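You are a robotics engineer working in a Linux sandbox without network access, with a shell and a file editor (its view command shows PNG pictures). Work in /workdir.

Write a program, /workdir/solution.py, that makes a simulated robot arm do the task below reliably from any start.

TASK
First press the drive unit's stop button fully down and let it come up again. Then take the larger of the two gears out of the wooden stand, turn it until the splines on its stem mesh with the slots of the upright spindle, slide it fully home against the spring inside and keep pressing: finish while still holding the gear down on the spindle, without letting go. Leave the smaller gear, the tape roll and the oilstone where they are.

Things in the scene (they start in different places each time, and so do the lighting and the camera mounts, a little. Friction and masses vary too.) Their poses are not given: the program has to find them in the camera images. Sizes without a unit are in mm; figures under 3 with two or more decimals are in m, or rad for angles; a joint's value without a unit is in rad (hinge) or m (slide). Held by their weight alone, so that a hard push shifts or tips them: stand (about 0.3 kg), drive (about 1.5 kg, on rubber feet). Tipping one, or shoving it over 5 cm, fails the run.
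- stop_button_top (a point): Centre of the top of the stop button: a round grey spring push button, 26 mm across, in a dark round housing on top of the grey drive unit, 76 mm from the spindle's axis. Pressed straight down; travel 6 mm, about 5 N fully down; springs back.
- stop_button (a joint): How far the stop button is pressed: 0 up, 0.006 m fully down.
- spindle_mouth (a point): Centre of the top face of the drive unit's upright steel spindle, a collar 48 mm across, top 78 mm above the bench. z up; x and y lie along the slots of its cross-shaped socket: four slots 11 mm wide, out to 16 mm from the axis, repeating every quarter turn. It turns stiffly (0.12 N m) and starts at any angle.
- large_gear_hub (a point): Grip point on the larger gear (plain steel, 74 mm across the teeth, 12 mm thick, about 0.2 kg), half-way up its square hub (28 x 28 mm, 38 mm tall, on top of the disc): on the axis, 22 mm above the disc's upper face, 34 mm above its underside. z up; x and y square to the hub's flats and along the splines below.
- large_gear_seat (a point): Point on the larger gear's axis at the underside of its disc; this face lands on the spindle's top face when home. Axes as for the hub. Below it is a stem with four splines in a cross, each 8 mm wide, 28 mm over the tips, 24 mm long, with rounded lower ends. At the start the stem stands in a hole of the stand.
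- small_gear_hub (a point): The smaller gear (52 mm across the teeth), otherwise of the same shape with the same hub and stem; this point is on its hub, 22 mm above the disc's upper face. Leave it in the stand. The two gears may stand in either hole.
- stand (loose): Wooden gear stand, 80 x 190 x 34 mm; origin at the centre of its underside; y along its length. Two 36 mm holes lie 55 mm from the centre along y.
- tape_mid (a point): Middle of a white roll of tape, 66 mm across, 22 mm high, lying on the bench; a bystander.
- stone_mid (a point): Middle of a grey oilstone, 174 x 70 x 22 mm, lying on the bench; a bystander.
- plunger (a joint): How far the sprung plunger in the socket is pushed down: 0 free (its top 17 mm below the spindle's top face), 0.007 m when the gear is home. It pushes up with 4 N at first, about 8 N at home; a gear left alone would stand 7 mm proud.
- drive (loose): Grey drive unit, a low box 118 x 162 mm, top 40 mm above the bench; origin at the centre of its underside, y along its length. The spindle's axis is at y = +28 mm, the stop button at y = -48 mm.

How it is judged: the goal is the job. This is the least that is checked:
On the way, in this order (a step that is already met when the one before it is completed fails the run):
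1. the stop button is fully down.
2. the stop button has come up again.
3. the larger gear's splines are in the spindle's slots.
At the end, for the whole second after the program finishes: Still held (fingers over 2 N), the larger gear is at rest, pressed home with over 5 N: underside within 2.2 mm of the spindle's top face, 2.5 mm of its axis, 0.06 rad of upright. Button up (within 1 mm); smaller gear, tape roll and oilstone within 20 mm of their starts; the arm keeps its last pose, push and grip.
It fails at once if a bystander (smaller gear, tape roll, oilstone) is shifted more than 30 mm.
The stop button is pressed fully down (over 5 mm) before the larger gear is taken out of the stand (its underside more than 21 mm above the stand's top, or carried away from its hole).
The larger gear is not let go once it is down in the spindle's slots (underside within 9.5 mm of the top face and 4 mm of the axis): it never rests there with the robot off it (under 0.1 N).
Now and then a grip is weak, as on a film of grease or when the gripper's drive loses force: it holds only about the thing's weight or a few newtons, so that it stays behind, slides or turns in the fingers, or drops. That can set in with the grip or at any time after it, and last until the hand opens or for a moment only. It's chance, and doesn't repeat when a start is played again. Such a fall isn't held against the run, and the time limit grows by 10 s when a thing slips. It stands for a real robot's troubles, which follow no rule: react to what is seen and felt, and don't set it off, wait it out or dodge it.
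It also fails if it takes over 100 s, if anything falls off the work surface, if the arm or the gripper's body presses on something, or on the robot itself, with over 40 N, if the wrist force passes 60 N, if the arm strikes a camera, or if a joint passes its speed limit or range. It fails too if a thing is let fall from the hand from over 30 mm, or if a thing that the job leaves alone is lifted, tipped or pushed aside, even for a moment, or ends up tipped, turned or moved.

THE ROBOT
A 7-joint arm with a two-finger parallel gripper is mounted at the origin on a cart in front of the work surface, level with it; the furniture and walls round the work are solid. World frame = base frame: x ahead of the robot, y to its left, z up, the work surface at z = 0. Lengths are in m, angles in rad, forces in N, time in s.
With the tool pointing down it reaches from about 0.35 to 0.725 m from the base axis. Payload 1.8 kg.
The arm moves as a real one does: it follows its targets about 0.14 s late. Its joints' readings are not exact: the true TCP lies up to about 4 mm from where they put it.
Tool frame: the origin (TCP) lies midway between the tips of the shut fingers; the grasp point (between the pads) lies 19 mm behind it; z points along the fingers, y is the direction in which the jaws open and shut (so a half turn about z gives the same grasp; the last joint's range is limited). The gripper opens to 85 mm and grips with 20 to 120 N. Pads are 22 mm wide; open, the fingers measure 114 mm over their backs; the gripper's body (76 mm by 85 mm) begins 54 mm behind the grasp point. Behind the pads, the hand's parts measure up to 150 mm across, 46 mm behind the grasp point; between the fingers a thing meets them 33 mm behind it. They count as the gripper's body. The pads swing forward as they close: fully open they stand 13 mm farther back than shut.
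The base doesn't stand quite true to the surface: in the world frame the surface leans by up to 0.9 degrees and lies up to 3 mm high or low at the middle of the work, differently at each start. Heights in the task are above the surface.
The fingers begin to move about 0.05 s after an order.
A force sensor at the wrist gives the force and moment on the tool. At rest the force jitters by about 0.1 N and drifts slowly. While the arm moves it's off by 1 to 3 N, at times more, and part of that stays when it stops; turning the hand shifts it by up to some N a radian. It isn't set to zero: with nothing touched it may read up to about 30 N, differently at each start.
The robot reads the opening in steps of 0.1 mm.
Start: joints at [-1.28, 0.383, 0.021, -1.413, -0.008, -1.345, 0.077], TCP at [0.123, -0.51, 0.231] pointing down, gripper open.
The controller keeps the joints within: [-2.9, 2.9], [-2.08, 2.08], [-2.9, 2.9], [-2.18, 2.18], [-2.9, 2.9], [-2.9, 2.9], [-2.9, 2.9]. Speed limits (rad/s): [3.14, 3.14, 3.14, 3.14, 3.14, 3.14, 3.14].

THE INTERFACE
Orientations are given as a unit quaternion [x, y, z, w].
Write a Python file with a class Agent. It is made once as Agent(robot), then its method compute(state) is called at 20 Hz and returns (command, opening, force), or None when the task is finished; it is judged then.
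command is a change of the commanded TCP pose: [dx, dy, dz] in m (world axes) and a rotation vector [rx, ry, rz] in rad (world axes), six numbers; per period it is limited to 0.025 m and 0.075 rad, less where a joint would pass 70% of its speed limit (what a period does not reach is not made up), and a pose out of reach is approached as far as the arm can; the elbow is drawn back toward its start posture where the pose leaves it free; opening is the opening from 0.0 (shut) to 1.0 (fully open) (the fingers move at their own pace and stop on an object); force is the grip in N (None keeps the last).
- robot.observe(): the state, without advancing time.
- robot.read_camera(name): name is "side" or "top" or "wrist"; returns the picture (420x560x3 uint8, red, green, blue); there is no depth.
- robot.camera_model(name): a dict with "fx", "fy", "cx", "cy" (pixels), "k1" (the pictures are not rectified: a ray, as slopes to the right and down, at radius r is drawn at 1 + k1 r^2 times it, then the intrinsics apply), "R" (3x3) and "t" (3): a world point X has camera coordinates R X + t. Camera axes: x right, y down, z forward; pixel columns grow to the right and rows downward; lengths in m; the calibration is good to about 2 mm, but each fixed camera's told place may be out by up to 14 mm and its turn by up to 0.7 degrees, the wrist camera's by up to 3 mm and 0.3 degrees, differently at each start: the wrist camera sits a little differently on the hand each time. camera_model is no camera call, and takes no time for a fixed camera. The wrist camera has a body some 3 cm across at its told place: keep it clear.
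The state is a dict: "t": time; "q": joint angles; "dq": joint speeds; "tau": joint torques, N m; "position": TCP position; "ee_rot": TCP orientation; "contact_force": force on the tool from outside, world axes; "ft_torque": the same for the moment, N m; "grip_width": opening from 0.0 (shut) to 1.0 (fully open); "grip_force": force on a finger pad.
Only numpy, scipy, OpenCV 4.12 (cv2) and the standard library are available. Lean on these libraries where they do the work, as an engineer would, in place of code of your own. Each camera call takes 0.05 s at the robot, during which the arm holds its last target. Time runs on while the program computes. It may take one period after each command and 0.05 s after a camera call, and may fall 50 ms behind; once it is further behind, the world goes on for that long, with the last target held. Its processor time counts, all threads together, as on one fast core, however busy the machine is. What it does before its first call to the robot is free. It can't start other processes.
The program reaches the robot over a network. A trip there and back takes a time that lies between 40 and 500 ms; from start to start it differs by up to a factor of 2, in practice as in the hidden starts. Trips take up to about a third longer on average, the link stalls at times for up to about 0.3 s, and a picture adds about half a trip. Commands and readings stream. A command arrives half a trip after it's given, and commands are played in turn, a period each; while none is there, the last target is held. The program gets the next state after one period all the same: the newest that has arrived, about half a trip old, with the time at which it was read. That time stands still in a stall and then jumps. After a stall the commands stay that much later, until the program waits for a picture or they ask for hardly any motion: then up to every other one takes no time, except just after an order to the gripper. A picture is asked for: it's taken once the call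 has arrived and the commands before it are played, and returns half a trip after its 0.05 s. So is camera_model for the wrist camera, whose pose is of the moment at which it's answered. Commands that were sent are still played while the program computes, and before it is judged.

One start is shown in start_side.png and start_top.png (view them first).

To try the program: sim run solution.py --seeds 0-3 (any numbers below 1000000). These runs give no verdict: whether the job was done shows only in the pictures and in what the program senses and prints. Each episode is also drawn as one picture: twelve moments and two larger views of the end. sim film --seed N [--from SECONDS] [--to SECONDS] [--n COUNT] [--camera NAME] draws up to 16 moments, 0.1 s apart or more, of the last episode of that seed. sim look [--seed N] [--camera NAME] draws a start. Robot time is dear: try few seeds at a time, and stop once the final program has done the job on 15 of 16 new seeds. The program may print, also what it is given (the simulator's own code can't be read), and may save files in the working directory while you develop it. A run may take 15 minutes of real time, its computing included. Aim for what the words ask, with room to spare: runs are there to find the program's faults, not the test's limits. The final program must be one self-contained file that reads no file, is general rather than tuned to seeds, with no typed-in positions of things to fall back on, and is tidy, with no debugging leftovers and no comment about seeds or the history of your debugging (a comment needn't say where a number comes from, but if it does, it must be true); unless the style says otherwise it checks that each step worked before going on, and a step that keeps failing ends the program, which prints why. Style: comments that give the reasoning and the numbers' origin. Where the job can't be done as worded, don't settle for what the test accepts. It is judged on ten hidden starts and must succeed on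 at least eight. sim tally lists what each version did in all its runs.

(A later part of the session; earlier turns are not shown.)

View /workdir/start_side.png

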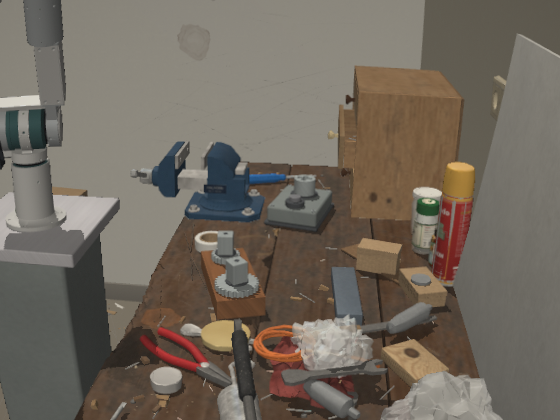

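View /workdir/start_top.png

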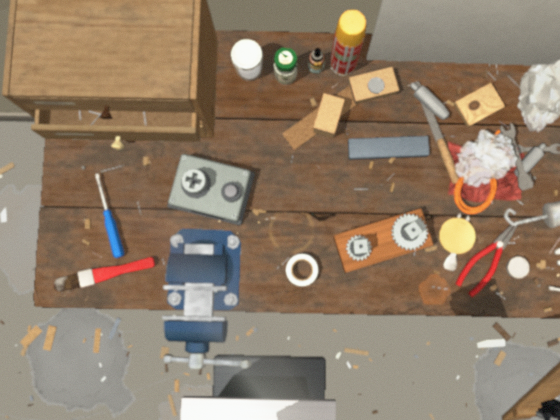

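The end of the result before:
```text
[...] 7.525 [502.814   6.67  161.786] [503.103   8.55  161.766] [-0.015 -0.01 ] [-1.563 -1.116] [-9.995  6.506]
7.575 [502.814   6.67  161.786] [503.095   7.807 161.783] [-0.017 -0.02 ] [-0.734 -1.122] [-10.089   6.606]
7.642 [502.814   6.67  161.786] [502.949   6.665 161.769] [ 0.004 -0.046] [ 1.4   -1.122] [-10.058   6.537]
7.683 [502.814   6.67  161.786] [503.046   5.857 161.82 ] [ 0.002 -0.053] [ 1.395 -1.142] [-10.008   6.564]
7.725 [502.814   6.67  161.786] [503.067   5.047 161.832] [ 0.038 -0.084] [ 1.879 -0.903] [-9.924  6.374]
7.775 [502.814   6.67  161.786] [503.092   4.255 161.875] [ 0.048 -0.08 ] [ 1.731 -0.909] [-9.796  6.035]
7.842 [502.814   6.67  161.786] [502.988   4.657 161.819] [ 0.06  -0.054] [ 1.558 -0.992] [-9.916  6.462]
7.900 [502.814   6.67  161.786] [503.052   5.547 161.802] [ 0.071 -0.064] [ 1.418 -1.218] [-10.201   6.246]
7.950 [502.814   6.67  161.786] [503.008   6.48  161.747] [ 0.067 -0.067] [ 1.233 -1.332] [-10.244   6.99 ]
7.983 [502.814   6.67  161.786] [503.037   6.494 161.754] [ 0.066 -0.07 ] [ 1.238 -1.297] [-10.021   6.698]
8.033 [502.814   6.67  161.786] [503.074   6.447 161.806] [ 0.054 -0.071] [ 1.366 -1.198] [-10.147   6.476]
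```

```bash
cd /workdir && wc -l solution.py && cat -n solution.py | sed -n 1,480p
```

```bash
cd /workdir && cat -n solution.py | sed -n 481,1000p
```

```text
1023 solution.py
     1	"""Press the drive's stop button, then seat the larger gear on the spindle and hold it there.
     2	
     3	The top camera gives rough places. The wrist camera gives exact ones, by fitting the edges of
     4	simple models; the gear in the hand and the drive are measured in the same picture just before
     5	meshing, so errors of the camera's mount and of the arm's readings cancel. Heights are felt.
     6	
     7	Lengths are in m, except in the edge models, which are in mm. Sizes come from the task's
     8	description unless marked "measured" (fitted to wrist pictures or read from the force sensor).
     9	"""
    10	from collections import deque
    11	from itertools import product
    12	
    13	import cv2
    14	import numpy as np
    15	from scipy.optimize import least_squares
    16	from scipy.spatial.transform import Rotation
    17	
    18	cv2.setNumThreads(1)  # all threads' time is charged, so more of them gain nothing
    19	
    20	MM = 1e-3
    21	PERIOD = 0.05
    22	QUARTER = np.pi / 2
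    23	UP = np.array([0.0, 0.0, 1.0])
    24	
    25	
    26	class Failure(Exception):
    27	    """A step that cannot be completed; ends the program with its message."""
    28	
    29	
    30	class Dropped(Exception):
    31	    """The gear has left the fingers."""
    32	
    33	
    34	# ---------------------------------------------------------------- geometry
    35	
    36	def turn(rotvec):
    37	    return cv2.Rodrigues(np.array(rotvec, float))[0]
    38	
    39	
    40	def rotvec(matrix):
    41	    return Rotation.from_matrix(matrix).as_rotvec()
    42	
    43	
    44	def unit(v):
    45	    return v / np.linalg.norm(v, axis=-1, keepdims=True)
    46	
    47	
    48	class Pose:
    49	    """A rigid transform: a @ b composes, pose(points) maps points."""
    50	
    51	    def __init__(self, p=(0, 0, 0), R=np.eye(3)):
    52	        self.p, self.R = np.array(p, float), np.array(R, float)
    53	
    54	    def __matmul__(self, other):
    55	        return Pose(self(other.p), self.R @ other.R)
    56	
    57	    def __call__(self, points):
    58	        return np.asarray(points) @ self.R.T + self.p
    59	
    60	    def inv(self):
    61	        return Pose(-self.R.T @ self.p, self.R.T)
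    62	
    63	    def shifted(self, offset):
    64	        return Pose(self.p + offset, self.R)
    65	
    66	    def nudged(self, step):
    67	        """Moved by a shift and a rotation vector in the parent's axes, as the robot's commands are."""
    68	        return Pose(self.p + step[:3], turn(step[3:]) @ self.R)
    69	
    70	    def step_to(self, other):
    71	        return np.r_[other.p - self.p, rotvec(other.R @ self.R.T)]
    72	
    73	    def distance_to(self, other):
    74	        """Shift and turn in one length; a turn counts as the way of a point 0.2 m from its axis."""
    75	        return np.linalg.norm(self.step_to(other) * [1, 1, 1, 0.2, 0.2, 0.2])
    76	
    77	    @property
    78	    def yaw(self):
    79	        return np.arctan2(self.R[1, 0], self.R[0, 0])
    80	
    81	    @property
    82	    def lean(self):
    83	        """Of a hand: how far it is from pointing straight down."""
    84	        return np.arccos(np.clip(-self.R[2, 2], -1, 1))
    85	
    86	    @property
    87	    def bearing(self):
    88	        """Direction in which the pose lies from the robot's base."""
    89	        return np.arctan2(self.p[1], self.p[0])
    90	
    91	
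    92	def along_z(height=0.0, angle=0.0):
    93	    return Pose(UP * height, turn(UP * angle))
    94	
    95	
    96	FLIP = Pose(R=turn([np.pi, 0, 0]))  # from an upright frame to the hand pointing down on it
    97	
    98	
    99	def hand_down(p, yaw):
   100	    """The hand pointing straight down, with its camera on the side that `yaw` points to."""
   101	    return Pose(p, turn(UP * yaw)) @ FLIP
   102	
   103	
   104	def quarter_turned(pose, yaw):
   105	    """Of the four poses in which a hub or a cross looks the same, the one that faces nearest `yaw`."""
   106	    facing = np.array([np.cos(yaw), np.sin(yaw), 0])
   107	    return max((pose @ along_z(angle=i * QUARTER) for i in range(4)), key=lambda p: p.R[:, 0] @ facing)
   108	
   109	
   110	# ---------------------------------------------------------------- edge models (mm)
   111	# An edge is sampled as rows of [point, tangent]; a solid is a test for points inside it.
   112	
   113	def circle(radius, z, x=0, y=0, count=40):
   114	    a = np.linspace(0, 2 * np.pi, count, endpoint=False)
   115	    return np.c_[x + radius * np.cos(a), y + radius * np.sin(a), np.full(count, z), -np.sin(a), np.cos(a), 0 * a]
   116	
   117	
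   118	def segment(a, b, count):
   119	    a, b = np.array(a, float), np.array(b, float)
   120	    share = (np.arange(count)[:, None] + 0.5) / count
   121	    return np.c_[a + share * (b - a), np.tile(unit(b - a), (count, 1))]
   122	
   123	
   124	def around(edges, count):
   125	    """The edges repeated evenly about z."""
   126	    edges = np.vstack(edges)
   127	    turns = [turn(UP * 2 * np.pi * i / count) for i in range(count)]
   128	    return np.vstack([np.c_[edges[:, :3] @ R.T, edges[:, 3:] @ R.T] for R in turns])
   129	
   130	
   131	def rectangle(half_x, half_y, z, corner, count):
   132	    return around([segment((half_x, corner - half_y, z), (half_x, half_y - corner, z), count),
   133	                   segment((corner - half_x, half_y, z), (half_x - corner, half_y, z), count)], 2)
   134	
   135	
   136	def cylinder(radius, low, high, y=0):
   137	    return lambda p: (np.hypot(p[..., 0], p[..., 1] - y) < radius) & (p[..., 2] > low) & (p[..., 2] < high)
   138	
   139	
   140	def post(half_x, half_y, low, high):
   141	    return lambda p: (abs(p[..., 0]) < half_x) & (abs(p[..., 1]) < half_y) & (p[..., 2] > low) & (p[..., 2] < high)
   142	
   143	
   144	class Shape:
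   145	    """The edges by which a thing is recognised, and the solids of it that can hide them."""
   146	
   147	    def __init__(self, edges, solids=()):
   148	        edges = np.vstack(edges)
   149	        self.points, self.tangents, self.solids = edges[:, :3] * MM, edges[:, 3:], solids
   150	
   151	    def hides(self, points, eye):
   152	        rays = points[:, None] + unit(eye - points)[:, None] * np.geomspace(1.5 * MM, 80 * MM, 24)[:, None]
   153	        hidden = np.zeros(len(points), bool)
   154	        for solid in self.solids:
   155	            hidden |= solid(rays / MM).any(axis=1)
   156	        return hidden
   157	
   158	
   159	# The drive, from the centre of its underside. Measured: lid, screws, the ring round the spindle's
   160	# foot, the button's housing and the button's height.
   161	MOUTH = Pose([0, 28 * MM, 78 * MM])
   162	BUTTON = Pose([0, -48 * MM, 61.5 * MM])
   163	BUTTON_TRAVEL = 6 * MM
   164	LID_EDGES = [rectangle(54.5, 74.5, 37.6, 6, 16), circle(30.9, 40.8, y=28), circle(21.2, 48, y=-48)]
   165	DRIVE_FROM_AFAR = Shape(LID_EDGES)
   166	DRIVE = Shape(LID_EDGES + [circle(23.5, 78, y=28)]
   167	              + [circle(1.7, 42.4, x, y, 12) for x in (-46, 46) for y in (-66, 66)],
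   168	              [cylinder(23.2, 40, 77.8, y=28), cylinder(12.7, 40, 56, y=-48)])
   169	BUTTON_RIM = Shape([circle(13.4, -5.8)])
   170	SLOTS = Shape([around([segment((6.5, y, 0), (14.5, y, 0), 6) for y in (-5.5, 5.5)], 4)])
   171	
   172	# The larger gear, from the centre of its disc's underside. Measured: 26 teeth, two of them in line
   173	# with a pair of the hub's flats; a dark boss between disc and hub; a dark spot on top of the hub.
   174	TEETH = 26
   175	STEM_LENGTH = 24 * MM
   176	DISC_TOP = 12 * MM
   177	HUB_TOP = 50 * MM
   178	HUB_WIDTH = 28 * MM
   179	GEAR_SOLIDS = [post(13.6, 13.6, 12, 49.8), cylinder(33.5, 0.2, 11.8), post(13.6, 3.6, -22, 0), post(3.6, 13.6, -22, 0),
   180	               lambda p: cylinder(36.8, 0.5, 11.5)(p) & (np.cos(TEETH * np.arctan2(p[..., 1], p[..., 0])) > 0.1)]
   181	# In shadow the teeth's upper edges fade, and the lower ones make the outline.
   182	TOOTH_EDGES = around([[[37, 0, z, 0, 1, 0], circle(33.8, z, count=2 * TEETH)[1]] for z in (0, 12)]
   183	                     + [[35.5, y, 12, 1, 0, 0] for y in (-2, 2)], TEETH)
   184	STEM_EDGES = [around([segment((x, y, -1), (x, y, -19), 4), segment((5, y, 0), (13, y, 0), 3)], 4)
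   185	              for x, y in ((14, 4), (14, -4))]
   186	ROUND_EDGES = [circle(19.3, 14.3, count=32), circle(3.9, 51.6, count=12)]
   187	HUB_EDGES = [rectangle(13.8, 13.8, 50.3, 1, 8), rectangle(13.8, 13.8, 14.3, 3, 6),
   188	             around([segment((13.8, 13.8, 16), (13.8, 13.8, 48), 5)], 4)]
   189	DISC = Shape([TOOTH_EDGES] + ROUND_EDGES, [cylinder(16, 15, 50)] + GEAR_SOLIDS[1:])
   190	HUB = Shape(HUB_EDGES + STEM_EDGES, GEAR_SOLIDS)
   191	GEAR = Shape([TOOTH_EDGES] + ROUND_EDGES + HUB_EDGES, GEAR_SOLIDS)
   192	# For a gear lying at an unknown angle: first with the teeth blurred into circles, then with their flanks.
   193	GEAR_BLURRED = Shape([circle(35.4, z, count=36) for z in (0, 12)] + ROUND_EDGES + HUB_EDGES + STEM_EDGES, GEAR_SOLIDS)
   194	GEAR_LYING = Shape([TOOTH_EDGES, around([[37, y, 6, 0, 0, 1] for y in (-2, 2)], TEETH)]
   195	                   + ROUND_EDGES + HUB_EDGES + STEM_EDGES, GEAR_SOLIDS)
   196	
   197	# The stand with the larger gear in its +y hole; from afar the teeth blur into a circle.
   198	LARGE_HOLE = Pose([0, 55 * MM, 34 * MM])
   199	STAND_FROM_AFAR = Shape([rectangle(40, 95, 34, 2, 20), circle(36, 46, y=55), circle(25, 46, y=-55)])
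   200	
   201	
   202	# ---------------------------------------------------------------- room for the hand (mm)
   203	
   204	def box_points(half_x, inner, outer, back, front, count=2):
   205	    """Grids of points that fill a box in the tool frame and its mirror image in y."""
   206	    spans = [[(-half_x, half_x), (side * inner, side * outer), (back, front)] for side in (-1, 1)]
   207	    return [MM * np.array(list(product(*(np.linspace(*span, count) for span in box)))) for box in spans]
   208	
   209	
   210	def finger_boxes(opening, count=2):
   211	    """Boxes round the pads, the fingers, their linkage and the palm, sized on the wrist pictures."""
   212	    gap = opening / MM / 2
   213	    sizes = [(12, gap, gap + 9, -40, 0), (14, gap + 4, gap + 20, -55, -18), (18, gap, gap + 35, -75, -48),
   214	             (15, gap, 70, -100, -62), (38, 0, 43, -110, -103)]
   215	    return [points for size in sizes for points in box_points(*size, count)]
   216	
   217	
   218	BODY = np.vstack(box_points(38, 0, 43, -160, -73, 4) + box_points(50, 0, 50, -310, -160, 5))
   219	CAMERA_BODY = np.vstack(box_points(18, 0, 18, -18, 18))
   220	# Obstacles as (y of the centre, half width, half length, height): box, spindle, button; block, smaller gear, its hub.
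   221	DRIVE_BLOCKS = [(0, 57, 78, 40), (28, 24, 24, 78), (-48, 21, 21, 62)]
   222	STAND_BLOCKS = [(0, 40, 95, 34), (-55, 26, 26, 46), (-55, 20, 20, 84)]
   223	
   224	
   225	def clearance(points, blocks):
   226	    """The least distance (never overstated) from points to blocks, both in the frame of the blocks' owner."""
   227	    x, y, z = points.T / MM
   228	    return MM * min(np.maximum.reduce([abs(x) - half_x, abs(y - middle) - half_y, z - top]).min()
   229	                    for middle, half_x, half_y, top in blocks)
   230	
   231	
   232	def reachable(hand):
   233	    """Whether the wrist and the last joint can take up a pose, with room to spare.
   234	
   235	    Measured from the joint readings: the shoulder is 0.21 m up, the wrist is 0.31 m behind the
   236	    TCP, and the two can be 0.38 to 0.81 m apart.
   237	    """
   238	    span = np.linalg.norm(hand([0, 0, -0.31]) - 0.21 * UP)
   239	    return 0.40 < span < 0.78 and abs(hand.yaw - hand.bearing) < 2.6
   240	
   241	
   242	# ---------------------------------------------------------------- vision
   243	
   244	def edge_field(log_image, faint):
   245	    """Per pixel, the doubled direction of the edge there, as a vector of length 0 (none) to 1.
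   246	
   247	    Anything stronger than `faint` counts alike, so an edge in the hand's shadow weighs as much
   248	    as the shadow's own outline.
   249	    """
   250	    gx, gy = (cv2.Sobel(log_image, -1, *order, scale=0.125) for order in ((1, 0), (0, 1)))
   251	    mean = np.full((1, 3), 1 / 3)
   252	    xx, yy, xy = (cv2.transform(square, mean) for square in (gx * gx, gy * gy, gx * gy))
   253	    return np.dstack([yy - xx, -2 * xy]) / (xx + yy + faint ** 2)[..., None]
   254	
   255	
   256	def doubled(directions):
   257	    angle = 2 * np.arctan2(directions[:, 1], directions[:, 0])
   258	    return np.c_[np.cos(angle), np.sin(angle)]
   259	
   260	
   261	def sample(image, pixels, method=cv2.INTER_LINEAR):
   262	    grid = pixels.astype(np.float32).reshape(-1, pixels.shape[-2], 2)
   263	    return cv2.remap(image, grid, None, method).reshape(pixels.shape[:-1] + image.shape[2:])
   264	
   265	
   266	class View:
   267	    """A picture, and the camera's pose when it was taken (`mount`, on the `carrier`)."""
   268	
   269	    def __init__(self, image, lens, mount, carrier=Pose(), opening=None):
   270	        self.lens, self.mount, self.carrier = lens, mount, carrier
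   271	        self.image = image.astype(np.float32) + 10
   272	        self.log = np.log(self.image)  # contrast is then alike in light and shadow
   273	        self.field = edge_field(self.log, 0.012)
   274	        clear = np.ones(image.shape[:2], np.uint8)
   275	        for corners in [] if opening is None else finger_boxes(opening):
   276	            self.blank(clear, carrier(corners))
   277	        self.clear = cv2.erode(clear, np.ones((7, 7), np.uint8), borderValue=0)
   278	        self.blockers = []  # (shape, pose) of things that stand in front of others
   279	
   280	    @property
   281	    def camera(self):
   282	        return self.carrier @ self.mount
   283	
   284	    def project(self, points):
   285	        local = self.camera.inv()(points)
   286	        slope = np.clip(local[..., :2] / local[..., 2:], -1.0, 1.0)  # beyond the picture, k1 would fold rays back in
   287	        slope *= 1 + self.lens["k1"] * (slope ** 2).sum(axis=-1, keepdims=True)
   288	        return slope * [self.lens["fx"], self.lens["fy"]] + [self.lens["cx"], self.lens["cy"]]
   289	
   290	    def blank(self, mask, corners):
   291	        """Zero the mask where a convex body with these corners appears."""
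   292	        cv2.fillConvexPoly(mask, cv2.convexHull(self.project(corners).astype(np.int32)), 0)
   293	
   294	    def draw(self, shape, pose):
   295	        """The model points in sight: their indices, pixels, and edge directions in the picture."""
   296	        points, eye = pose(shape.points), self.camera.p
   297	        pixels = self.project(points)
   298	        seen = sample(self.clear, pixels, cv2.INTER_NEAREST) > 0
   299	        for blocker, place in [(shape, pose)] + [b for b in self.blockers if b[0].solids is not shape.solids]:
   300	            seen &= ~blocker.hides(place.inv()(points), place.inv()(eye))
   301	        along = unit(self.project(pose(shape.points + 0.1 * MM * shape.tangents)) - pixels)
   302	        return np.flatnonzero(seen), pixels[seen], along[seen]
   303	
   304	    def support(self, shape, pose):
   305	        """How well the picture bears out a pose: about 0 for a wrong one, toward 1 for sharp edges all round."""
   306	        index, pixels, along = self.draw(shape, pose)
   307	        if len(index) < 0.1 * len(shape.points):
   308	            return 0.0
   309	        return float((sample(self.field, pixels) * doubled(along)).sum(axis=1).mean())
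   310	
   311	    def scan(self, shape, poses, reach, cell, faint=0.015, blur=0.8):
   312	        """Slide each pose up to `reach` in x and y to its best match; returns (score, pose), best first.
   313	
   314	        Picture and model are both cast onto a level plane with cells of size `cell`, where
   315	        sliding is a plain correlation.
   316	        """
   317	        eye = self.camera.p
   318	        z = np.mean([pose(shape.points)[:, 2].mean() for pose in poses])
   319	
   320	        def cast(points):
   321	            return (eye + (points - eye) * (z - eye[2]) / (points[:, 2:] - eye[2]))[:, :2]
   322	
   323	        drawings = []
   324	        for pose in poses:
   325	            seen = ~shape.hides(shape.points, pose.inv()(eye))
   326	            at = cast(pose(shape.points[seen]))
   327	            drawings.append((at, doubled(cast(pose(shape.points[seen] + MM * shape.tangents[seen])) - at)))
   328	        everything = np.vstack([at for at, _ in drawings])
   329	        low = everything.min(axis=0)
   330	        size = np.round((everything.max(axis=0) - low) / cell).astype(int) + 1
   331	        margin = np.round(np.broadcast_to(reach, 2) / cell).astype(int)
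   332	        xs, ys = (low[i] + cell * np.arange(-margin[i], size[i] + margin[i]) for i in (0, 1))
   333	        pixels = self.project(np.stack(np.broadcast_arrays(xs, ys[:, None], z), axis=-1))
   334	        field = edge_field(cv2.GaussianBlur(sample(self.log, pixels), (0, 0), blur), faint)
   335	        field *= sample(self.clear, pixels, cv2.INTER_NEAREST)[..., None]
   336	        found = []
   337	        for pose, (at, directions) in zip(poses, drawings):
   338	            template = np.zeros((size[1], size[0], 2), np.float32)
   339	            column, row = np.round((at - low) / cell).astype(int).T
   340	            np.add.at(template, (row, column), directions / len(at))
   341	            _, score, _, place = cv2.minMaxLoc(cv2.matchTemplate(field, template, cv2.TM_CCORR))
   342	            found.append((score, pose.shifted([*((place - margin) * cell), 0])))
   343	        return sorted(found, key=lambda match: -match[0])
   344	
   345	    def match(self, shape, pose, reach):
   346	        """Pair model points with edges up to `reach` pixels across; returns the misfit as a function of the pose."""
   347	        index, pixels, along = self.draw(shape, pose)
   348	        if not len(index):
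   349	            return lambda _: np.zeros(0)
   350	        normal = along[:, ::-1] * [1, -1]
   351	        steps = np.arange(-reach - 0.75, reach + 0.76, 0.25)
   352	        lines = pixels[:, None] + steps[:, None] * normal[:, None]
   353	        profile = sum(sample(self.image, lines + side * along[:, None], cv2.INTER_CUBIC) for side in (-0.7, 0.7)) / 2
   354	        slope = np.linalg.norm(profile[:, 4:] - profile[:, :-4], axis=2)
   355	        before, here, after, steps = slope[:, :-2], slope[:, 1:-1], slope[:, 2:], steps[3:-3]
   356	        # Of the slope's peaks, a near one is preferred to a merely stronger one.
   357	        contrast = here / np.maximum(profile[:, 3:-3].mean(axis=2), 1)
   358	        peaks = (here > before) & (here >= after) & (contrast > 0.015)
   359	        merit = peaks * np.minimum(contrast, 0.1) * np.exp(-(steps / reach) ** 2)
   360	        best = np.arange(len(index)), merit.argmax(axis=1)
   361	        bend = np.maximum(2 * here[best] - before[best] - after[best], 1e-9)
   362	        offset = steps[best[1]] + 0.125 * (after[best] - before[best]) / bend
   363	        good = merit[best] > 0
   364	        points, edges, normal = shape.points[index[good]], (pixels + offset[:, None] * normal)[good], normal[good]
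   365	        return lambda trial: ((self.project(trial(points)) - edges) * normal).sum(axis=1)
   366	
   367	
   368	def spread(shift, height, tilt, spin):
   369	    return np.array([shift, shift, height, tilt, tilt, spin])
   370	
   371	
   372	def fit(views, shape, guess, doubt, mount_doubt=None, reaches=(3, 2, 1.5)):
   373	    """Refine a pose on the edges of the views. `doubt` is how far each of its six numbers may be out.
   374	
   375	    With `mount_doubt` the camera's mount, which the views share, is refined in place as well.
   376	    """
   377	    mount = views[0].mount
   378	    told = Pose(mount.p, mount.R)
   379	
   380	    def unpack(x):
   381	        if mount_doubt is not None:
   382	            trial = told.nudged(x[6:] * mount_doubt)
   383	            mount.p, mount.R = trial.p, trial.R
   384	        return guess.nudged(x[:6] * doubt)
   385	
   386	    def residuals(x, misfits, reach):
   387	        pose = unpack(x)
   388	        errors = np.concatenate([misfit(pose) for misfit in misfits])
   389	        # Edges far out of line (shadows, clutter) must lose their pull, while the prior x keeps its own.
   390	        return np.r_[errors / np.sqrt(1 + (4 * errors / reach) ** 2), x]
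   391	
   392	    x = np.zeros(6 if mount_doubt is None else 12)
   393	    for reach in reaches:
   394	        misfits = [view.match(shape, unpack(x), reach) for view in views]
   395	        x = least_squares(residuals, x, args=(misfits, reach), max_nfev=8, ftol=1e-3).x
   396	    return unpack(x)
   397	
   398	
   399	def best_turn(views, shape, pose, angles):
   400	    """The turn about the pose's axis that the views bear out best, and its lead over clearly different turns."""
   401	    scores = np.array([np.mean([view.support(shape, pose @ along_z(angle=a)) for view in views]) for a in angles])
   402	    best = scores.argmax()
   403	    apart = np.abs((angles - angles[best] + QUARTER / 2) % QUARTER - QUARTER / 2)
   404	    return pose @ along_z(angle=angles[best]), scores[best] - scores[apart > 0.2].max()
   405	
   406	
   407	def survey(view, shape, name):
   408	    """Find a thing on the bench, anywhere in front of the robot and within the arm's reach."""
   409	    middle, reach, cell = [0.54, 0, 0], [0.19, 0.5], 2.5 * MM
   410	    poses = [Pose(middle, turn(UP * yaw)) for yaw in np.radians(np.arange(0, 360, 6))]
   411	    rough = view.scan(shape, poses, reach, 1.6 * cell, faint=0.04)[:4]
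   412	    # The outline fits equally well end for end, so the close look tries both ways round.
   413	    yaws = np.radians([-3, 0, 3, 177, 180, 183])
   414	    score, pose = max((view.scan(shape, [pose @ along_z(angle=yaw) for yaw in yaws], 10 * MM, 0.6 * cell, faint=0.02)[0]
   415	                       for _, pose in rough), key=lambda match: match[0])
   416	    if score < 0.55:
   417	        raise Failure(f"the top camera does not show the {name}")
   418	    return pose
   419	
   420	
   421	def find_drive(view, guess):
   422	    """The drive's pose in one wrist view, from a guess as rough as the top camera's."""
   423	    poses = [guess.shifted(UP * z) @ along_z(angle=a) for z in (-4 * MM, 4 * MM) for a in np.arange(-0.09, 0.1, 0.03)]
   424	    rough = view.scan(DRIVE, poses, 45 * MM, 1.25 * MM)[0][1]
   425	    pose = fit([view], DRIVE, rough, spread(10 * MM, 10 * MM, 0.015, 0.1))
   426	    return pose if view.support(DRIVE, pose) > 0.45 else None
   427	
   428	
   429	def find_upright_gear(view, guess, reach):
   430	    """The pose of the gear standing about as `guess` does, within `reach` of it; its turn is by the teeth alone."""
   431	    poses = [guess @ along_z(angle=a) for a in np.arange(6) / 6 * 2 * np.pi / TEETH]
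   432	    rough = view.scan(DISC, poses, reach, 0.7 * MM)[0][1]
   433	    pose = fit([view], DISC, rough, spread(10 * MM, 4 * MM, 0.002, 0.1), reaches=(2, 1.5))
   434	    return pose if view.support(DISC, pose) > 0.45 else None
   435	
   436	
   437	def resting_poses(floor):
   438	    """The ways in which the gear can lie on a flat `floor`, and some near them, for when it leans on something."""
   439	    poses = []
   440	    # (tilt, turn about its axis): on its stem; on rim and splines; on rim and the hub's corner or edge; on its hub.
   441	    for tilt, spin in ((0, 0), (0, 30), (0, 60), (25, 45), (43, 0), (43, 45), (60, 45), (95, 20), (110, 45), (115, 20),
   442	                       (115, 70), (121, 0), (142, 0), (142, 45), (180, 0), (180, 30), (180, 60)):
   443	        lying = Pose(R=turn([0, np.radians(tilt), 0])) @ along_z(angle=np.radians(spin))
   444	        lying = lying.shifted(UP * (-lying(GEAR_BLURRED.points)[:, 2].min()))
   445	        poses += [floor @ along_z(angle=side) @ lying for side in np.radians(np.arange(0, 360 if tilt % 180 else 1, 15))]
   446	    return poses
   447	
   448	
   449	def grey_spots(view, grey, drive, stand):
   450	    """Places, at the height of a lying gear, of grey patches that are not the drive or the smaller gear."""
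   451	    strange = grey * view.clear
   452	    for owner, blocks in ((drive, DRIVE_BLOCKS), (stand, STAND_BLOCKS[1:])):
   453	        for middle, half_x, half_y, top in blocks:
   454	            corners = MM * np.array(list(product((-half_x, half_x), (middle - half_y, middle + half_y), (0, top))))
   455	            view.blank(strange, owner(corners))
   456	    cell = 5 * MM
   457	    steps = np.arange(-0.5, 0.5, cell)
   458	    plane = drive(np.stack(np.broadcast_arrays(steps, steps[:, None], 35 * MM), axis=-1))
   459	    cover = cv2.GaussianBlur(sample(strange, view.project(plane)), (0, 0), 15 * MM / cell)
   460	    return list(plane[(cover > 0.5) & (cover == cv2.dilate(cover, np.ones((13, 13))))])
   461	
   462	
   463	def find_fallen_gear(view, drive, stand, place):
   464	    """The pose of the gear, lying any way up on the bench, the stand or the drive; None if it is not in sight."""
   465	    # The bench is brown, so grey patches are searched, nearest to `place` first; then the drive's own lid.
   466	    grey = (np.ptp(view.log, axis=2) < 0.2).astype(np.float32)
   467	    spots = sorted(grey_spots(view, grey, drive, stand), key=lambda spot: np.linalg.norm(spot - place))[:4]
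   468	    spots += list(drive(MM * np.array(list(product((-35, 35), (-50, 30), [35])))))
   469	    grey = cv2.dilate(grey, np.ones((5, 5)))
   470	
   471	    def merit(score, pose):
   472	        return score - (1 - sample(grey, view.project(pose(GEAR_BLURRED.points))).mean())
   473	
   474	    best = (0.0, None)
   475	    for spot in spots:
   476	        found = []
   477	        for floor in (0, 37 * MM):
   478	            poses = resting_poses(Pose(spot + UP * (floor - 35 * MM), drive.R))
   479	            found += view.scan(GEAR_BLURRED, poses, 40 * MM, 2 * MM, faint=0.01, blur=1.1)
   480	        for score, rough in sorted(found, key=lambda match: -merit(*match))[:4]:
```

```text
   481	            if merit(score, rough) > 0.3:
   482	                pose = refine_fallen_gear([view], rough)
   483	                best = max(best, (merit(view.support(GEAR_LYING, pose), pose), pose), key=lambda match: match[0])
   484	        if best[0] > 0.35:
   485	            return best[1]
   486	    return None
   487	
   488	
   489	def refine_fallen_gear(views, pose):
   490	    doubt = spread(5 * MM, 10 * MM, 0.1, 0.1)
   491	    pose = fit(views, GEAR_BLURRED, pose, doubt, reaches=(5, 3))
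   492	    # The teeth repeat only every half turn, so both pairs of the hub's flats have to be tried.
   493	    angles = np.add.outer([0, QUARTER], np.arange(-0.24, 0.25, 0.04)).ravel()
   494	    pose = max((pose @ along_z(angle=a) for a in angles), key=lambda p: sum(view.support(GEAR_LYING, p) for view in views))
   495	    return fit(views, GEAR_LYING, pose, doubt, reaches=(3, 2, 1.5))
   496	
   497	
   498	def square_to_hub(views, pose):
   499	    """Turn a pose that fits the teeth, tooth by tooth, until it fits the hub too."""
   500	    return best_turn(views, HUB, pose, np.arange(TEETH // 2) * 2 * np.pi / TEETH)[0]
   501	
   502	
   503	# ---------------------------------------------------------------- the arm
   504	
   505	FULL_OPENING = 85 * MM
   506	GRIP_FORCE = 80.0
   507	STIFFNESS = 4.0 / MM  # N/m, measured pressing down: the arm gives way like a spring
   508	GIVE = 0.08 * MM  # m/s per N: relieves a side force in about 2 s, slow enough for the link's delay
   509	
   510	
   511	class Arm:
   512	    """Motions, written as generators that yield one command per period."""
   513	
   514	    def __init__(self, robot):
   515	        self.robot = robot
   516	        self.history = deque(maxlen=80)
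   517	        self.update(robot.observe())
   518	        self.opening, self.grip = FULL_OPENING, GRIP_FORCE
   519	        self.lens = robot.camera_model("wrist")
   520	        self.mount = self.pose.inv() @ Pose(self.lens["t"], self.lens["R"]).inv()
   521	        # Commands are increments on a target that cannot be read. `sent` sums them, and the
   522	        # median of where the arm came to rest relative to that sum gives the target.
   523	        self.sent = self.pose
   524	        self.rests = deque(maxlen=7)
   525	        self.bias = np.zeros(6)
   526	
   527	    def update(self, state):
   528	        self.state = state
   529	        self.pose = Pose(state["position"], Rotation.from_quat(state["ee_rot"]).as_matrix())
   530	        if not self.history or state["t"] > self.history[-1][0]:  # a stalled link repeats its last reading
   531	            self.history.append((state["t"], self.pose, np.array(state["contact_force"])))
   532	
   533	    @property
   534	    def target(self):
   535	        return self.sent.nudged(self.bias)
   536	
   537	    @property
   538	    def time(self):
   539	        return self.state["t"]
   540	
   541	    @property
   542	    def width(self):
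   543	        return self.state["grip_width"] * FULL_OPENING
   544	
   545	    def force(self, span=0.1):
   546	        return np.mean([force for t, _, force in self.history if t >= self.time - span], axis=0)
   547	
   548	    def still(self):
   549	        """Whether the hand has kept its pose for 0.3 s, about half a swing of the arm about its base."""
   550	        recent = [pose for t, pose, _ in self.history if t >= self.time - 0.3]
   551	        return len(recent) >= 4 and max(self.pose.distance_to(pose) for pose in recent) < 0.3 * MM
   552	
   553	    def send(self, step):
   554	        self.sent = self.sent.nudged(step)
   555	        yield step
   556	
   557	    def wait(self, duration):
   558	        end = self.time + duration
   559	        while self.time < end:
   560	            yield np.zeros(6)
   561	
   562	    def move(self, goal, speed=0.3, spin=1.3):
   563	        """A straight move with a soft start and stop; the peak speeds stay inside the limits per period."""
   564	        if abs(goal.yaw - self.target.yaw) > 2.8:  # the shorter way round might run the last joint out of range
   565	            yield from self.move(hand_down((goal.p + self.target.p) / 2, (goal.yaw + self.target.yaw) / 2), speed, spin)
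   566	        step = self.target.step_to(goal)
   567	        length, angle = np.linalg.norm(step[:3]), np.linalg.norm(step[3:])
   568	        duration = max(1.5 * length / speed, 1.5 * angle / spin, np.sqrt(6 * length / 0.8), 0.2)
   569	        share = np.linspace(0, 1, int(duration / PERIOD) + 2)
   570	        for part in np.diff(share ** 2 * (3 - 2 * share)):
   571	            yield from self.send(part * step)
   572	
   573	    def settle(self, touching=False):
   574	        """Wait until the last command has come back over the link as a reading, and the hand is still."""
   575	        yield from self.wait(0.9)
   576	        deadline = self.time + 2.5
   577	        while not self.still():
   578	            if self.time > deadline:
   579	                return
   580	            yield np.zeros(6)
   581	        if not touching:
   582	            if not self.rests or self.target.distance_to(self.pose) > 2.5 * MM:  # a speed limit has eaten part of a move
   583	                self.sent = self.pose
   584	                self.rests.clear()
   585	            self.rests.append(self.sent.step_to(self.pose))
   586	            self.bias = np.median(self.rests, axis=0)
   587	
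   588	    def look(self, goal):
   589	        """Go to `goal` and take a wrist picture, again if the hand was not still for it."""
   590	        yield from self.move(goal)
   591	        for _ in range(3):
   592	            yield from self.settle()
   593	            before, view = self.pose, self.picture()
   594	            drift = before.step_to(self.pose)
   595	            if np.linalg.norm(drift[:3]) < 1.2 * MM:
   596	                break
   597	        view.carrier = before.nudged(0.65 * drift)  # the picture falls about two thirds of the way between the readings
   598	        return view
   599	
   600	    def picture(self):
   601	        image = self.robot.read_camera("wrist")
   602	        self.update(self.robot.observe())
   603	        return View(image, self.lens, self.mount, self.pose, self.width)
   604	
   605	    def push(self, direction, distance, limit, zero, speed=9 * MM, lead=5.5 * MM):
   606	        """Advance until the force against the hand passes `limit` (True) or `distance` is covered (False).
   607	
   608	        The force is known up to a second late. So the target never runs more than `lead` ahead of
   609	        the reading, which bounds the force at about STIFFNESS * lead however late the link is.
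   610	        Sideways the hand slowly gives way to any force beyond the sensor's 2 N of drift.
   611	        """
   612	        start, deadline = self.pose.p, self.time + 4.0 + 3 * distance / speed
   613	        while True:
   614	            force = self.force() - zero
   615	            reached, asked = (self.pose.p - start) @ direction, (self.target.p - start) @ direction
   616	            if -force @ direction >= limit:
   617	                return True
   618	            if reached >= distance or self.time > deadline:
   619	                return False
   620	            side = force - direction * (force @ direction)
   621	            give = side * (1 - 2.0 / max(np.linalg.norm(side), 2.0)) * GIVE * PERIOD
   622	            yield from self.send(np.r_[direction * np.clip(reached + lead - asked, 0, speed * PERIOD) + give, 0, 0, 0])
   623	
   624	    def set_fingers(self, opening):
   625	        """Order an opening and wait until the fingers' width and force have stopped changing."""
   626	        self.opening = opening
   627	        yield from self.wait(1.0)
   628	        deadline = self.time + 2.0
   629	        while self.time < deadline:
   630	            width, force = self.width, self.state["grip_force"]
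   631	            yield from self.wait(0.15)
   632	            if abs(self.width - width) < 0.2 * MM and abs(self.state["grip_force"] - force) < 3.0:
   633	                return
   634	
   635	
   636	# ---------------------------------------------------------------- the job
   637	
   638	# A chest with an open drawer stands close beyond the spindle. The hand is widest along its jaws,
   639	# so at the spindle these lie along the chest's front; at the button, past its corner, across it.
   640	SPINDLE_YAW = 0.17
   641	BUTTON_YAW = QUARTER
   642	SPARE = 22 * MM  # the fingers open this much wider than what they go over
   643	STANDOFF = Pose([0, 0, -55 * MM])  # from a grasp back to where the fingers are clear of the hub
   644	CARRY = 92 * MM + STEM_LENGTH + 12 * MM  # gear's underside over the bench; the other gear's hub is 84 mm high
   645	HOVER = STEM_LENGTH + 10 * MM  # gear's underside over the spindle, for the last look
   646	HOLD_FORCE = 24.0  # N: three times the spring's force at home, well under the wrist's 60 N
   647	ATTEMPTS = 3
   648	
   649	
   650	def hub_grasp(pitch, height, overlap):
   651	    """The hand in the gear's frame, aimed at the axis at `height` (mm), its tips `overlap` past it.
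   652	
   653	    `pitch` (degrees) leans it away from the axis, toward -x, which raises the camera.
   654	    """
   655	    return Pose(UP * height * MM, turn([0, -np.radians(pitch), 0])) @ along_z(-overlap * MM) @ FLIP
   656	
   657	
   658	# These keep the pads' corners 1 to 2 mm above the disc, so that if the grip gives way under the
   659	# spring, the fingertips carry the push. The first is the usual one; the others are for a leaning gear.
   660	HUB_GRASPS = [hub_grasp(0, 32, 19), hub_grasp(15, 33, 17), hub_grasp(30, 33, 16)]
   661	# For a gear lying on its hub: pinch the disc from -x, the tips stopping 4 mm short of the hub's corners.
   662	RIM_GRASPS = [Pose([-24 * MM, 0, DISC_TOP / 2], turn([0, QUARTER, 0])) @ along_z(angle=side) for side in (QUARTER, -QUARTER)]
   663	MOST_LEAN = np.radians(60)  # of the hand: beyond this its body comes down among the clutter
   664	
   665	
   666	class Agent:
   667	    def __init__(self, robot):
   668	        self.robot = robot
   669	        self.arm = Arm(robot)
   670	        self.steps = self.job()
   671	        self.drive = self.slots = None  # the slots' pose is kept in the drive's frame
   672	        self.hole = self.stand = None  # where the gear stood, and the stand about it
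   673	        self.held = None  # the gear's pose in the hand, while it is gripped
   674	        self.held_width = HUB_WIDTH
   675	        self.drive_views, self.sightings = [], []
   676	
   677	    def compute(self, state):
   678	        self.arm.update(state)
   679	        try:
   680	            if self.held and self.arm.width < self.held_width / 2:
   681	                command = self.steps.throw(Dropped("the gear is not in the fingers"))
   682	            else:
   683	                command = next(self.steps, None)
   684	        except Failure as failure:
   685	            self.report(f"giving up: {failure}")
   686	            return None
   687	        return None if command is None else (command, self.arm.opening / FULL_OPENING, self.arm.grip)
   688	
   689	    @property
   690	    def final_yaw(self):
   691	        return quarter_turned(self.drive @ self.slots, SPINDLE_YAW).yaw
   692	
   693	    def report(self, text):
   694	        print(f"{self.arm.time:5.1f} s  {text}")
   695	
   696	    def job(self):
   697	        lens = self.robot.camera_model("top")
   698	        top = View(self.robot.read_camera("top"), lens, Pose(lens["t"], lens["R"]).inv())
   699	        rough_drive = survey(top, DRIVE_FROM_AFAR, "drive")
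   700	        rough_stand = survey(top, STAND_FROM_AFAR, "stand")
   701	        yield np.zeros(6)
   702	
   703	        self.drive = rough_drive
   704	        self.arm.opening = 0.0
   705	        yield from self.view_drive([-0.04, -0.05, 0.16], 1.3)
   706	        height_error = yield from self.work_button()
   707	        self.calibrate(height_error)
   708	        self.measure_slots(self.drive_views)
   709	        # The top camera's error is much the same at the stand as at the drive.
   710	        rough_stand = Pose(rough_stand.p + self.drive.p - rough_drive.p, self.drive.R) @ along_z(angle=rough_stand.yaw - self.drive.yaw)
   711	        gear = yield from self.locate_gear(rough_stand @ LARGE_HOLE)
   712	        self.hole, self.stand = gear, Pose(gear.p, rough_stand.R) @ LARGE_HOLE.inv()
   713	
   714	        for _ in range(ATTEMPTS + 2):
   715	            try:
   716	                if (yield from self.pick(gear)):
   717	                    yield from self.seat()
   718	                    return
   719	                yield from self.put_in_stand()
   720	                place = self.hole.p
   721	            except Dropped as trouble:
   722	                self.report(trouble)
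   723	                place, self.held = self.arm.pose.p, None
   724	            gear = yield from self.search(place)
   725	        raise Failure("the gear keeps slipping")
   726	
   727	    # ------------------------------------------------------------ drive and button
   728	
   729	    def view_drive(self, offset, yaw):
   730	        """Fit the drive from a place beside it, where the hand's shadow misses the spindle."""
   731	        for attempt in range(ATTEMPTS):
   732	            view = yield from self.arm.look(hand_down(self.drive.p + offset + UP * 0.03 * attempt, yaw))
   733	            seen = find_drive(view, self.drive)
   734	            if seen:
   735	                self.drive = seen
   736	                self.drive_views.append(view)
   737	                self.sightings.append((view.carrier, view.camera.inv() @ seen))
   738	                return view
   739	        raise Failure("the wrist camera does not show the drive")
   740	
   741	    def calibrate(self, height_error):
   742	        """Correct the camera's mount so that the sightings of the drive agree, then refit on all edges.
   743	
   744	        The hand has turned about 2 rad between the sightings, and the mount's error with it.
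   745	        That cannot show an error along the hand, which is the `height_error` felt at the button.
   746	        """
   747	        mount = self.arm.mount
   748	        doubt = spread(2 * MM, 2 * MM, 0.003, 0.003)  # the told mount is out by up to 3 mm and 0.3 degrees
   749	
   750	        def disagreement(x):
   751	            drive, trial = self.drive.nudged(x[:6]), mount.nudged(x[6:] * doubt)
   752	            gaps = [drive.step_to(hand @ trial @ seen) / spread(0.3 * MM, 0.5 * MM, 0.01, 0.002)
   753	                    for hand, seen in self.sightings]
   754	            return np.concatenate(gaps + [x[6:]])
   755	
   756	        x = least_squares(disagreement, np.zeros(12), x_scale="jac").x
   757	        better = mount.nudged(x[6:] * doubt)
   758	        mount.p, mount.R = better.p, better.R
   759	        self.drive = fit(self.drive_views, DRIVE, self.drive.nudged(x[:6]), spread(5 * MM, 5 * MM, 0.02, 0.02),
< truncated lines 280-305 >
...its place.
   786	            view = yield from self.view_drive([-0.07, -0.08, 0.14], -0.6)
   787	            button = self.drive @ BUTTON
   788	            rim = fit([view], BUTTON_RIM, button @ along_z(-BUTTON_TRAVEL / 2), spread(1e-6, 10 * MM, 1e-6, 1e-6))
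   789	            risen = rim.p[2] > button.p[2] - BUTTON_TRAVEL / 2
   790	            self.report(f"DBG rim {(rim.p[2] - button.p[2]) / MM:.1f} height {(stop + BUTTON_TRAVEL - button.p[2]) / MM:.1f} stroke {np.median(stroke):.1f}")
   791	            if pressed and risen:
   792	                self.report("button pressed to its stop, and up again")
   793	                return stop + BUTTON_TRAVEL - button.p[2]
   794	        raise Failure("the button does not come up again" if pressed else "the button's stroke was not felt")
   795	
   796	    def measure_slots(self, views):
   797	        mouth = self.drive @ MOUTH
   798	        slots, lead = best_turn(views, SLOTS, mouth, np.radians(np.arange(0, 90, 2)))
   799	        self.slots = self.drive.inv() @ fit(views, SLOTS, slots, spread(1e-6, 1e-6, 1e-6, 0.05), reaches=(1.5,))
   800	        self.report(f"slots seen at {np.degrees(self.slots.yaw):.1f} degrees to the drive (lead {lead:.2f})")
   801	
   802	    # ------------------------------------------------------------ the gear
   803	
   804	    def locate_gear(self, guess):
   805	        """Find the gear in the stand from beside it, out of the hand's shadow, then from where the grasp begins."""
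   806	        arm = self.arm
   807	        arm.opening = HUB_WIDTH + SPARE
   808	        for attempt in range(ATTEMPTS):
   809	            beside = hand_down(guess.p + UP * (0.1 + 0.02 * attempt), guess.bearing) @ Pose([-0.05, 0.06, 0])
   810	            first = yield from arm.look(beside)
   811	            gear = find_upright_gear(first, guess, 35 * MM)
   812	            if gear:
   813	                gear = quarter_turned(square_to_hub([first], gear), self.final_yaw)
   814	                second = yield from arm.look(gear @ HUB_GRASPS[0] @ STANDOFF)
   815	                gear = find_upright_gear(second, gear, 8 * MM)
   816	            if gear:
   817	                return square_to_hub([first, second], gear)
   818	        raise Failure("the wrist camera does not show the larger gear")
   819	
   820	    def search(self, place):
   821	        """Find the gear after it left the hand near `place`: in the stand's hole, on the spindle, or fallen over."""
   822	        arm = self.arm
   823	        yield from arm.move(Pose([*arm.target.p[:2], max(arm.target.p[2], 0.15)], arm.target.R))
   824	        arm.opening = HUB_WIDTH + SPARE
   825	        if np.linalg.norm((place - self.hole.p)[:2]) < 30 * MM:
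   826	            view = yield from arm.look(quarter_turned(self.hole, self.final_yaw) @ HUB_GRASPS[0] @ STANDOFF @ along_z(-10 * MM))
   827	            gear = find_upright_gear(view, self.hole, 15 * MM)
   828	            if gear:
   829	                self.report("the gear stands in its hole")
   830	                return square_to_hub([view], gear)
   831	        proud = self.drive @ MOUTH @ along_z(7 * MM)
   832	        # The picture is wide, so it is ahead and back that the gear can roll out of it.
   833	        for ahead in (-0.03, 0.06, -0.12):
   834	            first = yield from arm.look(hand_down([place[0] + ahead, place[1] - 0.02, 0.24], 0.0))
   835	            gear = find_upright_gear(first, self.hole, 15 * MM) or find_upright_gear(first, proud, 8 * MM)
   836	            gear = square_to_hub([first], gear) if gear else find_fallen_gear(first, self.drive, self.stand, place)
   837	            if gear:
   838	                # A second direction of view settles its height and its tilt.
   839	                second = yield from arm.look(hand_down([gear.p[0] - 0.06, gear.p[1] - 0.06, 0.17], 0.3))
   840	                gear = refine_fallen_gear([first, second], gear)
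   841	                self.report(f"DBG found at {gear.p / MM} axis {gear.R[:, 2]} x {gear.R[:, 0]} {first.support(GEAR_LYING, gear):.2f} {second.support(GEAR_LYING, gear):.2f}")
   842	                if second.support(GEAR_LYING, gear) > 0.35:
   843	                    self.report(f"found the gear, {np.degrees(np.pi - gear.lean):.0f} degrees from upright")
   844	                    return gear
   845	        raise Failure("the gear has fallen and cannot be found")
   846	
   847	    def room(self, hand, width):
   848	        """The hand's clearance from bench, drive and stand on its way in to a pose; negative if it cannot get there."""
   849	        if hand.lean > MOST_LEAN + 0.03 or not (reachable(hand) and reachable(hand @ STANDOFF)):
   850	            return -np.inf
   851	        outline = np.vstack(finger_boxes(width + SPARE, 4) + [BODY, CAMERA_BODY + self.arm.mount.p])
   852	        points = np.vstack([hand(outline + share * STANDOFF.p) for share in (0, 0.5, 1)])
   853	        by_drive = self.drive.inv()(points)
   854	        return min(by_drive[:, 2].min(), clearance(by_drive, DRIVE_BLOCKS), clearance(self.stand.inv()(points), STAND_BLOCKS))
   855	
   856	    def plan_grasp(self, gear):
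   857	        """The best pose in which the hand can grip the gear, and the width of what it then holds."""
   858	        grips = [(gear @ along_z(angle=i * QUARTER) @ grasp, HUB_WIDTH) for i in range(4) for grasp in HUB_GRASPS]
   859	        downhill = np.arctan2(-gear.R[2, 1], -gear.R[2, 0])
   860	        grips += [(gear @ along_z(angle=downhill + aside) @ grasp, DISC_TOP)
   861	                  for aside in np.arange(-2, 3) * 0.25 for grasp in RIM_GRASPS]
   862	        options = []
   863	        for hand, width in grips:
   864	            room = self.room(hand, width)
   865	            held = hand.inv() @ gear
   866	            after = hand if width == HUB_WIDTH or room <= 0 else self.plan_return(held, width)
   867	            if room > 0 and after:
   868	                # Best is an upright hand in line with the gear, with room, and with little turning to do.
   869	                turning = abs(hand.yaw - after.yaw) + abs(after.yaw - self.final_yaw)
   870	                options.append((hand.lean + 0.7 * held.lean + max(0.0, 1 - room / (5 * MM)) + 0.1 * turning, hand, width))
   871	        if not options:
   872	            raise Failure("the gear lies where the hand cannot get at it")
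   873	        return min(options, key=lambda option: option[0])[1:]
   874	
   875	    def pick(self, gear):
   876	        """Grip the gear and lift it to carrying height; returns whether it is held firmly by the hub."""
   877	        arm = self.arm
   878	        hand, self.held_width = self.plan_grasp(gear)
   879	        planned = hand.inv() @ gear
   880	        self.report(f"DBG pitch {np.degrees(planned.lean):.0f} lean {np.degrees(hand.lean):.0f} yaw {hand.yaw:.2f} room {self.room(hand, self.held_width) / MM:.1f}")
   881	        arm.opening = self.held_width + SPARE
   882	        start = hand @ STANDOFF
   883	        if np.linalg.norm(start.p - arm.target.p) > 25 * MM:
   884	            yield from arm.move(Pose([*start.p[:2], max(start.p[2], 0.13)], start.R))
   885	            yield from arm.move(start, speed=0.15)
   886	            yield from arm.settle()
   887	        zero = arm.force()
   888	        yield from arm.move(start, speed=0.1)
   889	        yield from arm.move(hand, speed=0.06)
   890	        yield from arm.settle()
   891	        if np.linalg.norm(arm.force() - zero) > 15.0:
   892	            yield from arm.move(start, speed=0.1)
   893	            raise Dropped("the fingers met something on the way in")
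   894	        for _ in range(ATTEMPTS):
   895	            yield from arm.set_fingers(0.0)
   896	            if arm.state["grip_force"] > GRIP_FORCE / 2 or arm.width < self.held_width / 2:
   897	                break
   898	            self.report(f"the fingers grip with only {arm.state['grip_force']:.0f} N: opening them again")
   899	            yield from arm.set_fingers(self.held_width + SPARE)
   900	        else:
   901	            raise Failure("the gripper does not build up its force")
   902	        self.report(f"DBG grip {arm.width / MM:.1f} mm, {arm.state['grip_force']:.0f} N")
   903	        self.held = planned
   904	        yield from arm.move(arm.target.shifted(self.drive.R[:, 2] * (CARRY - self.drive.inv()(gear.p)[2])), speed=0.12)
   905	        if self.held_width != HUB_WIDTH:
   906	            return False
   907	        self.find_in_hand(arm.picture())
   908	        slid = self.held.p[2] - planned.p[2]
   909	        if slid > 4 * MM or arm.state["grip_force"] < GRIP_FORCE / 2:
   910	            self.report(f"weak grip: {arm.state['grip_force']:.0f} N, and the gear has slid {slid / MM:.0f} mm")
   911	            return False
   912	        self.report("the gear is lifted")
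   913	        return True
   914	
   915	    def plan_return(self, held, width):
   916	        """The hand's pose for letting go of the gear in the stand's hole; None if there is no room.
   917	
   918	        Held by the rim, the gear cannot be brought upright. It is left leaning, with the far side
   919	        of its rim on the stand and its stem in the hole's mouth, and its weight rights it.
   920	        """
   921	        held = held @ along_z(angle=np.arctan2(held.R[2, 1], held.R[2, 0]))  # now the hand leans toward its -x
   922	        tilt, radius = max(0.0, held.lean - MOST_LEAN), 37 * MM
   923	        # The rim touches a little farther out than where it ends up, so the stem swings past the hole's far edge.
   924	        leaning = Pose([radius * (1 - np.cos(tilt)) + 3 * MM * np.sin(tilt), 0, radius * np.sin(tilt)], turn([0, tilt, 0]))
   925	        hands = [self.hole @ along_z(angle=side) @ leaning @ held.inv() for side in np.radians(np.arange(0, 360, 10))]
   926	        hands.sort(key=lambda hand: abs(hand.yaw - self.final_yaw))
   927	        return next((hand for hand in hands if self.room(hand, width) > 5 * MM), None)
   928	
   929	    def put_in_stand(self):
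   930	        """Stand the gear in its hole again, to take a better grip."""
   931	        arm = self.arm
   932	        self.report("putting the gear back in the stand")
   933	        hand = self.plan_return(self.held, self.held_width)
   934	        if not hand:
   935	            raise Failure("there is no room to put the gear back in the stand")
   936	        self.report(f"DBG put lean {np.degrees(hand.lean):.0f} yaw {hand.yaw:.2f} room {self.room(hand, self.held_width) / MM:.1f}")
   937	        yield from arm.move(hand.shifted(UP * (CARRY - LARGE_HOLE.p[2])))
   938	        yield from arm.move(hand.shifted(UP * 30 * MM), speed=0.15)
   939	        yield from arm.settle()
   940	        yield from arm.move(hand.shifted(UP * 2 * MM), speed=0.06)
   941	        yield from arm.wait(0.4)
   942	        self.held = None
   943	        yield from arm.set_fingers(self.held_width + SPARE)
   944	        yield from arm.move(hand @ STANDOFF, speed=0.15)
   945	
   946	    def find_in_hand(self, view):
   947	        """Update the gear's pose in the hand; if the picture is unclear, the last one stands."""
   948	        pads = along_z(-19 * MM)
   949	        # First as it was; failing that, slid along the pads or swung about the jaws' axis.
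   950	        slips = [pads @ Pose(UP * slid, turn([0, swing, 0])) @ pads.inv()
   951	                 for slid in np.arange(-24, 31, 3) * MM for swing in np.arange(-0.3, 0.31, 0.1)]
   952	        best = 0.4
   953	        for shifts in ([Pose()], slips):
   954	            poses = [view.carrier @ shift @ self.held @ along_z(angle=angle) for shift in shifts for angle in (0, QUARTER)]
   955	            gear = fit([view], GEAR, view.scan(GEAR, poses, 5 * MM, 0.6 * MM)[0][1], spread(3 * MM, 3 * MM, 0.03, 0.02))
   956	            support = view.support(GEAR, gear)
   957	            self.report(f"DBG in hand {(view.carrier.inv() @ gear).p / MM} {rotvec((view.carrier.inv() @ gear @ FLIP).R)} {support:.2f} grip {self.arm.state['grip_force']:.1f}")
   958	            if support > best:
   959	                best, self.held = support, view.carrier.inv() @ gear
   960	            if best > 0.65:
   961	                break
   962	        view.blockers.append((GEAR, view.carrier @ self.held))
   963	
   964	    def hand_over_spindle(self, height):
   965	        """The hand's pose that has the held gear's splines over the slots and its underside `height` up."""
   966	        slots = quarter_turned(self.drive @ self.slots, SPINDLE_YAW)
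   967	        return slots @ along_z(height) @ quarter_turned(FLIP @ self.held, 0.0).inv() @ FLIP
   968	
   969	    def gear_on_spindle(self):
   970	        """The held gear's pose in the frame of the spindle's mouth."""
   971	        return (self.drive @ MOUTH).inv() @ self.arm.pose @ self.held
   972	
   973	    def seat(self):
   974	        """Line the splines up with the slots, slide the gear home, and hold it there."""
   975	        arm = self.arm
   976	        for _ in range(ATTEMPTS):
   977	            yield from arm.move(self.hand_over_spindle(CARRY - MOUTH.p[2]))
   978	            view = yield from arm.look(self.hand_over_spindle(HOVER))
   979	            self.find_in_hand(view)
   980	            old = self.drive
   981	            rough = view.scan(DRIVE, [self.drive], 8 * MM, 0.7 * MM)[0][1]
   982	            drive = fit([view], DRIVE, rough, spread(3 * MM, 0.5 * MM, 0.002, 0.01))
   983	            if view.support(DRIVE, drive) > 0.5:
   984	                self.drive = drive
   985	            self.report(f"DBG drive moved {(old @ MOUTH).step_to(self.drive @ MOUTH) / MM} {view.support(DRIVE, self.drive):.2f} at {(self.drive @ MOUTH).p / MM} yaw {arm.pose.yaw:.2f}")
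   986	            zero, down = arm.force(), -self.drive.R[:, 2]
   987	            height = np.clip(self.gear_on_spindle().p[2], STEM_LENGTH + 5 * MM, HOVER)
   988	            yield from arm.move(self.hand_over_spindle(height), speed=0.05)
   989	            # The first 17 mm of the socket are free, so a force there means the splines have not meshed.
   990	            if (yield from arm.push(down, height - 12 * MM, 8.0, zero)):
   991	                self.find_in_hand(arm.picture())  # unless the gear has slid ahead in the fingers
   992	            if self.gear_on_spindle().p[2] < 15 * MM:
   993	                self.report(f"splines are in the slots DBG {arm.force() - zero}")
   994	                yield from self.press_home(down, zero)
   995	                return
   996	            self.report("the splines do not mesh: looking at the slots again")
   997	            yield from arm.move(self.hand_over_spindle(CARRY - MOUTH.p[2]), speed=0.1)
   998	            self.measure_slots([(yield from self.view_drive([-0.07, -0.02, 0.16], arm.target.yaw))])
   999	        raise Failure("the splines do not mesh")
  1000
```

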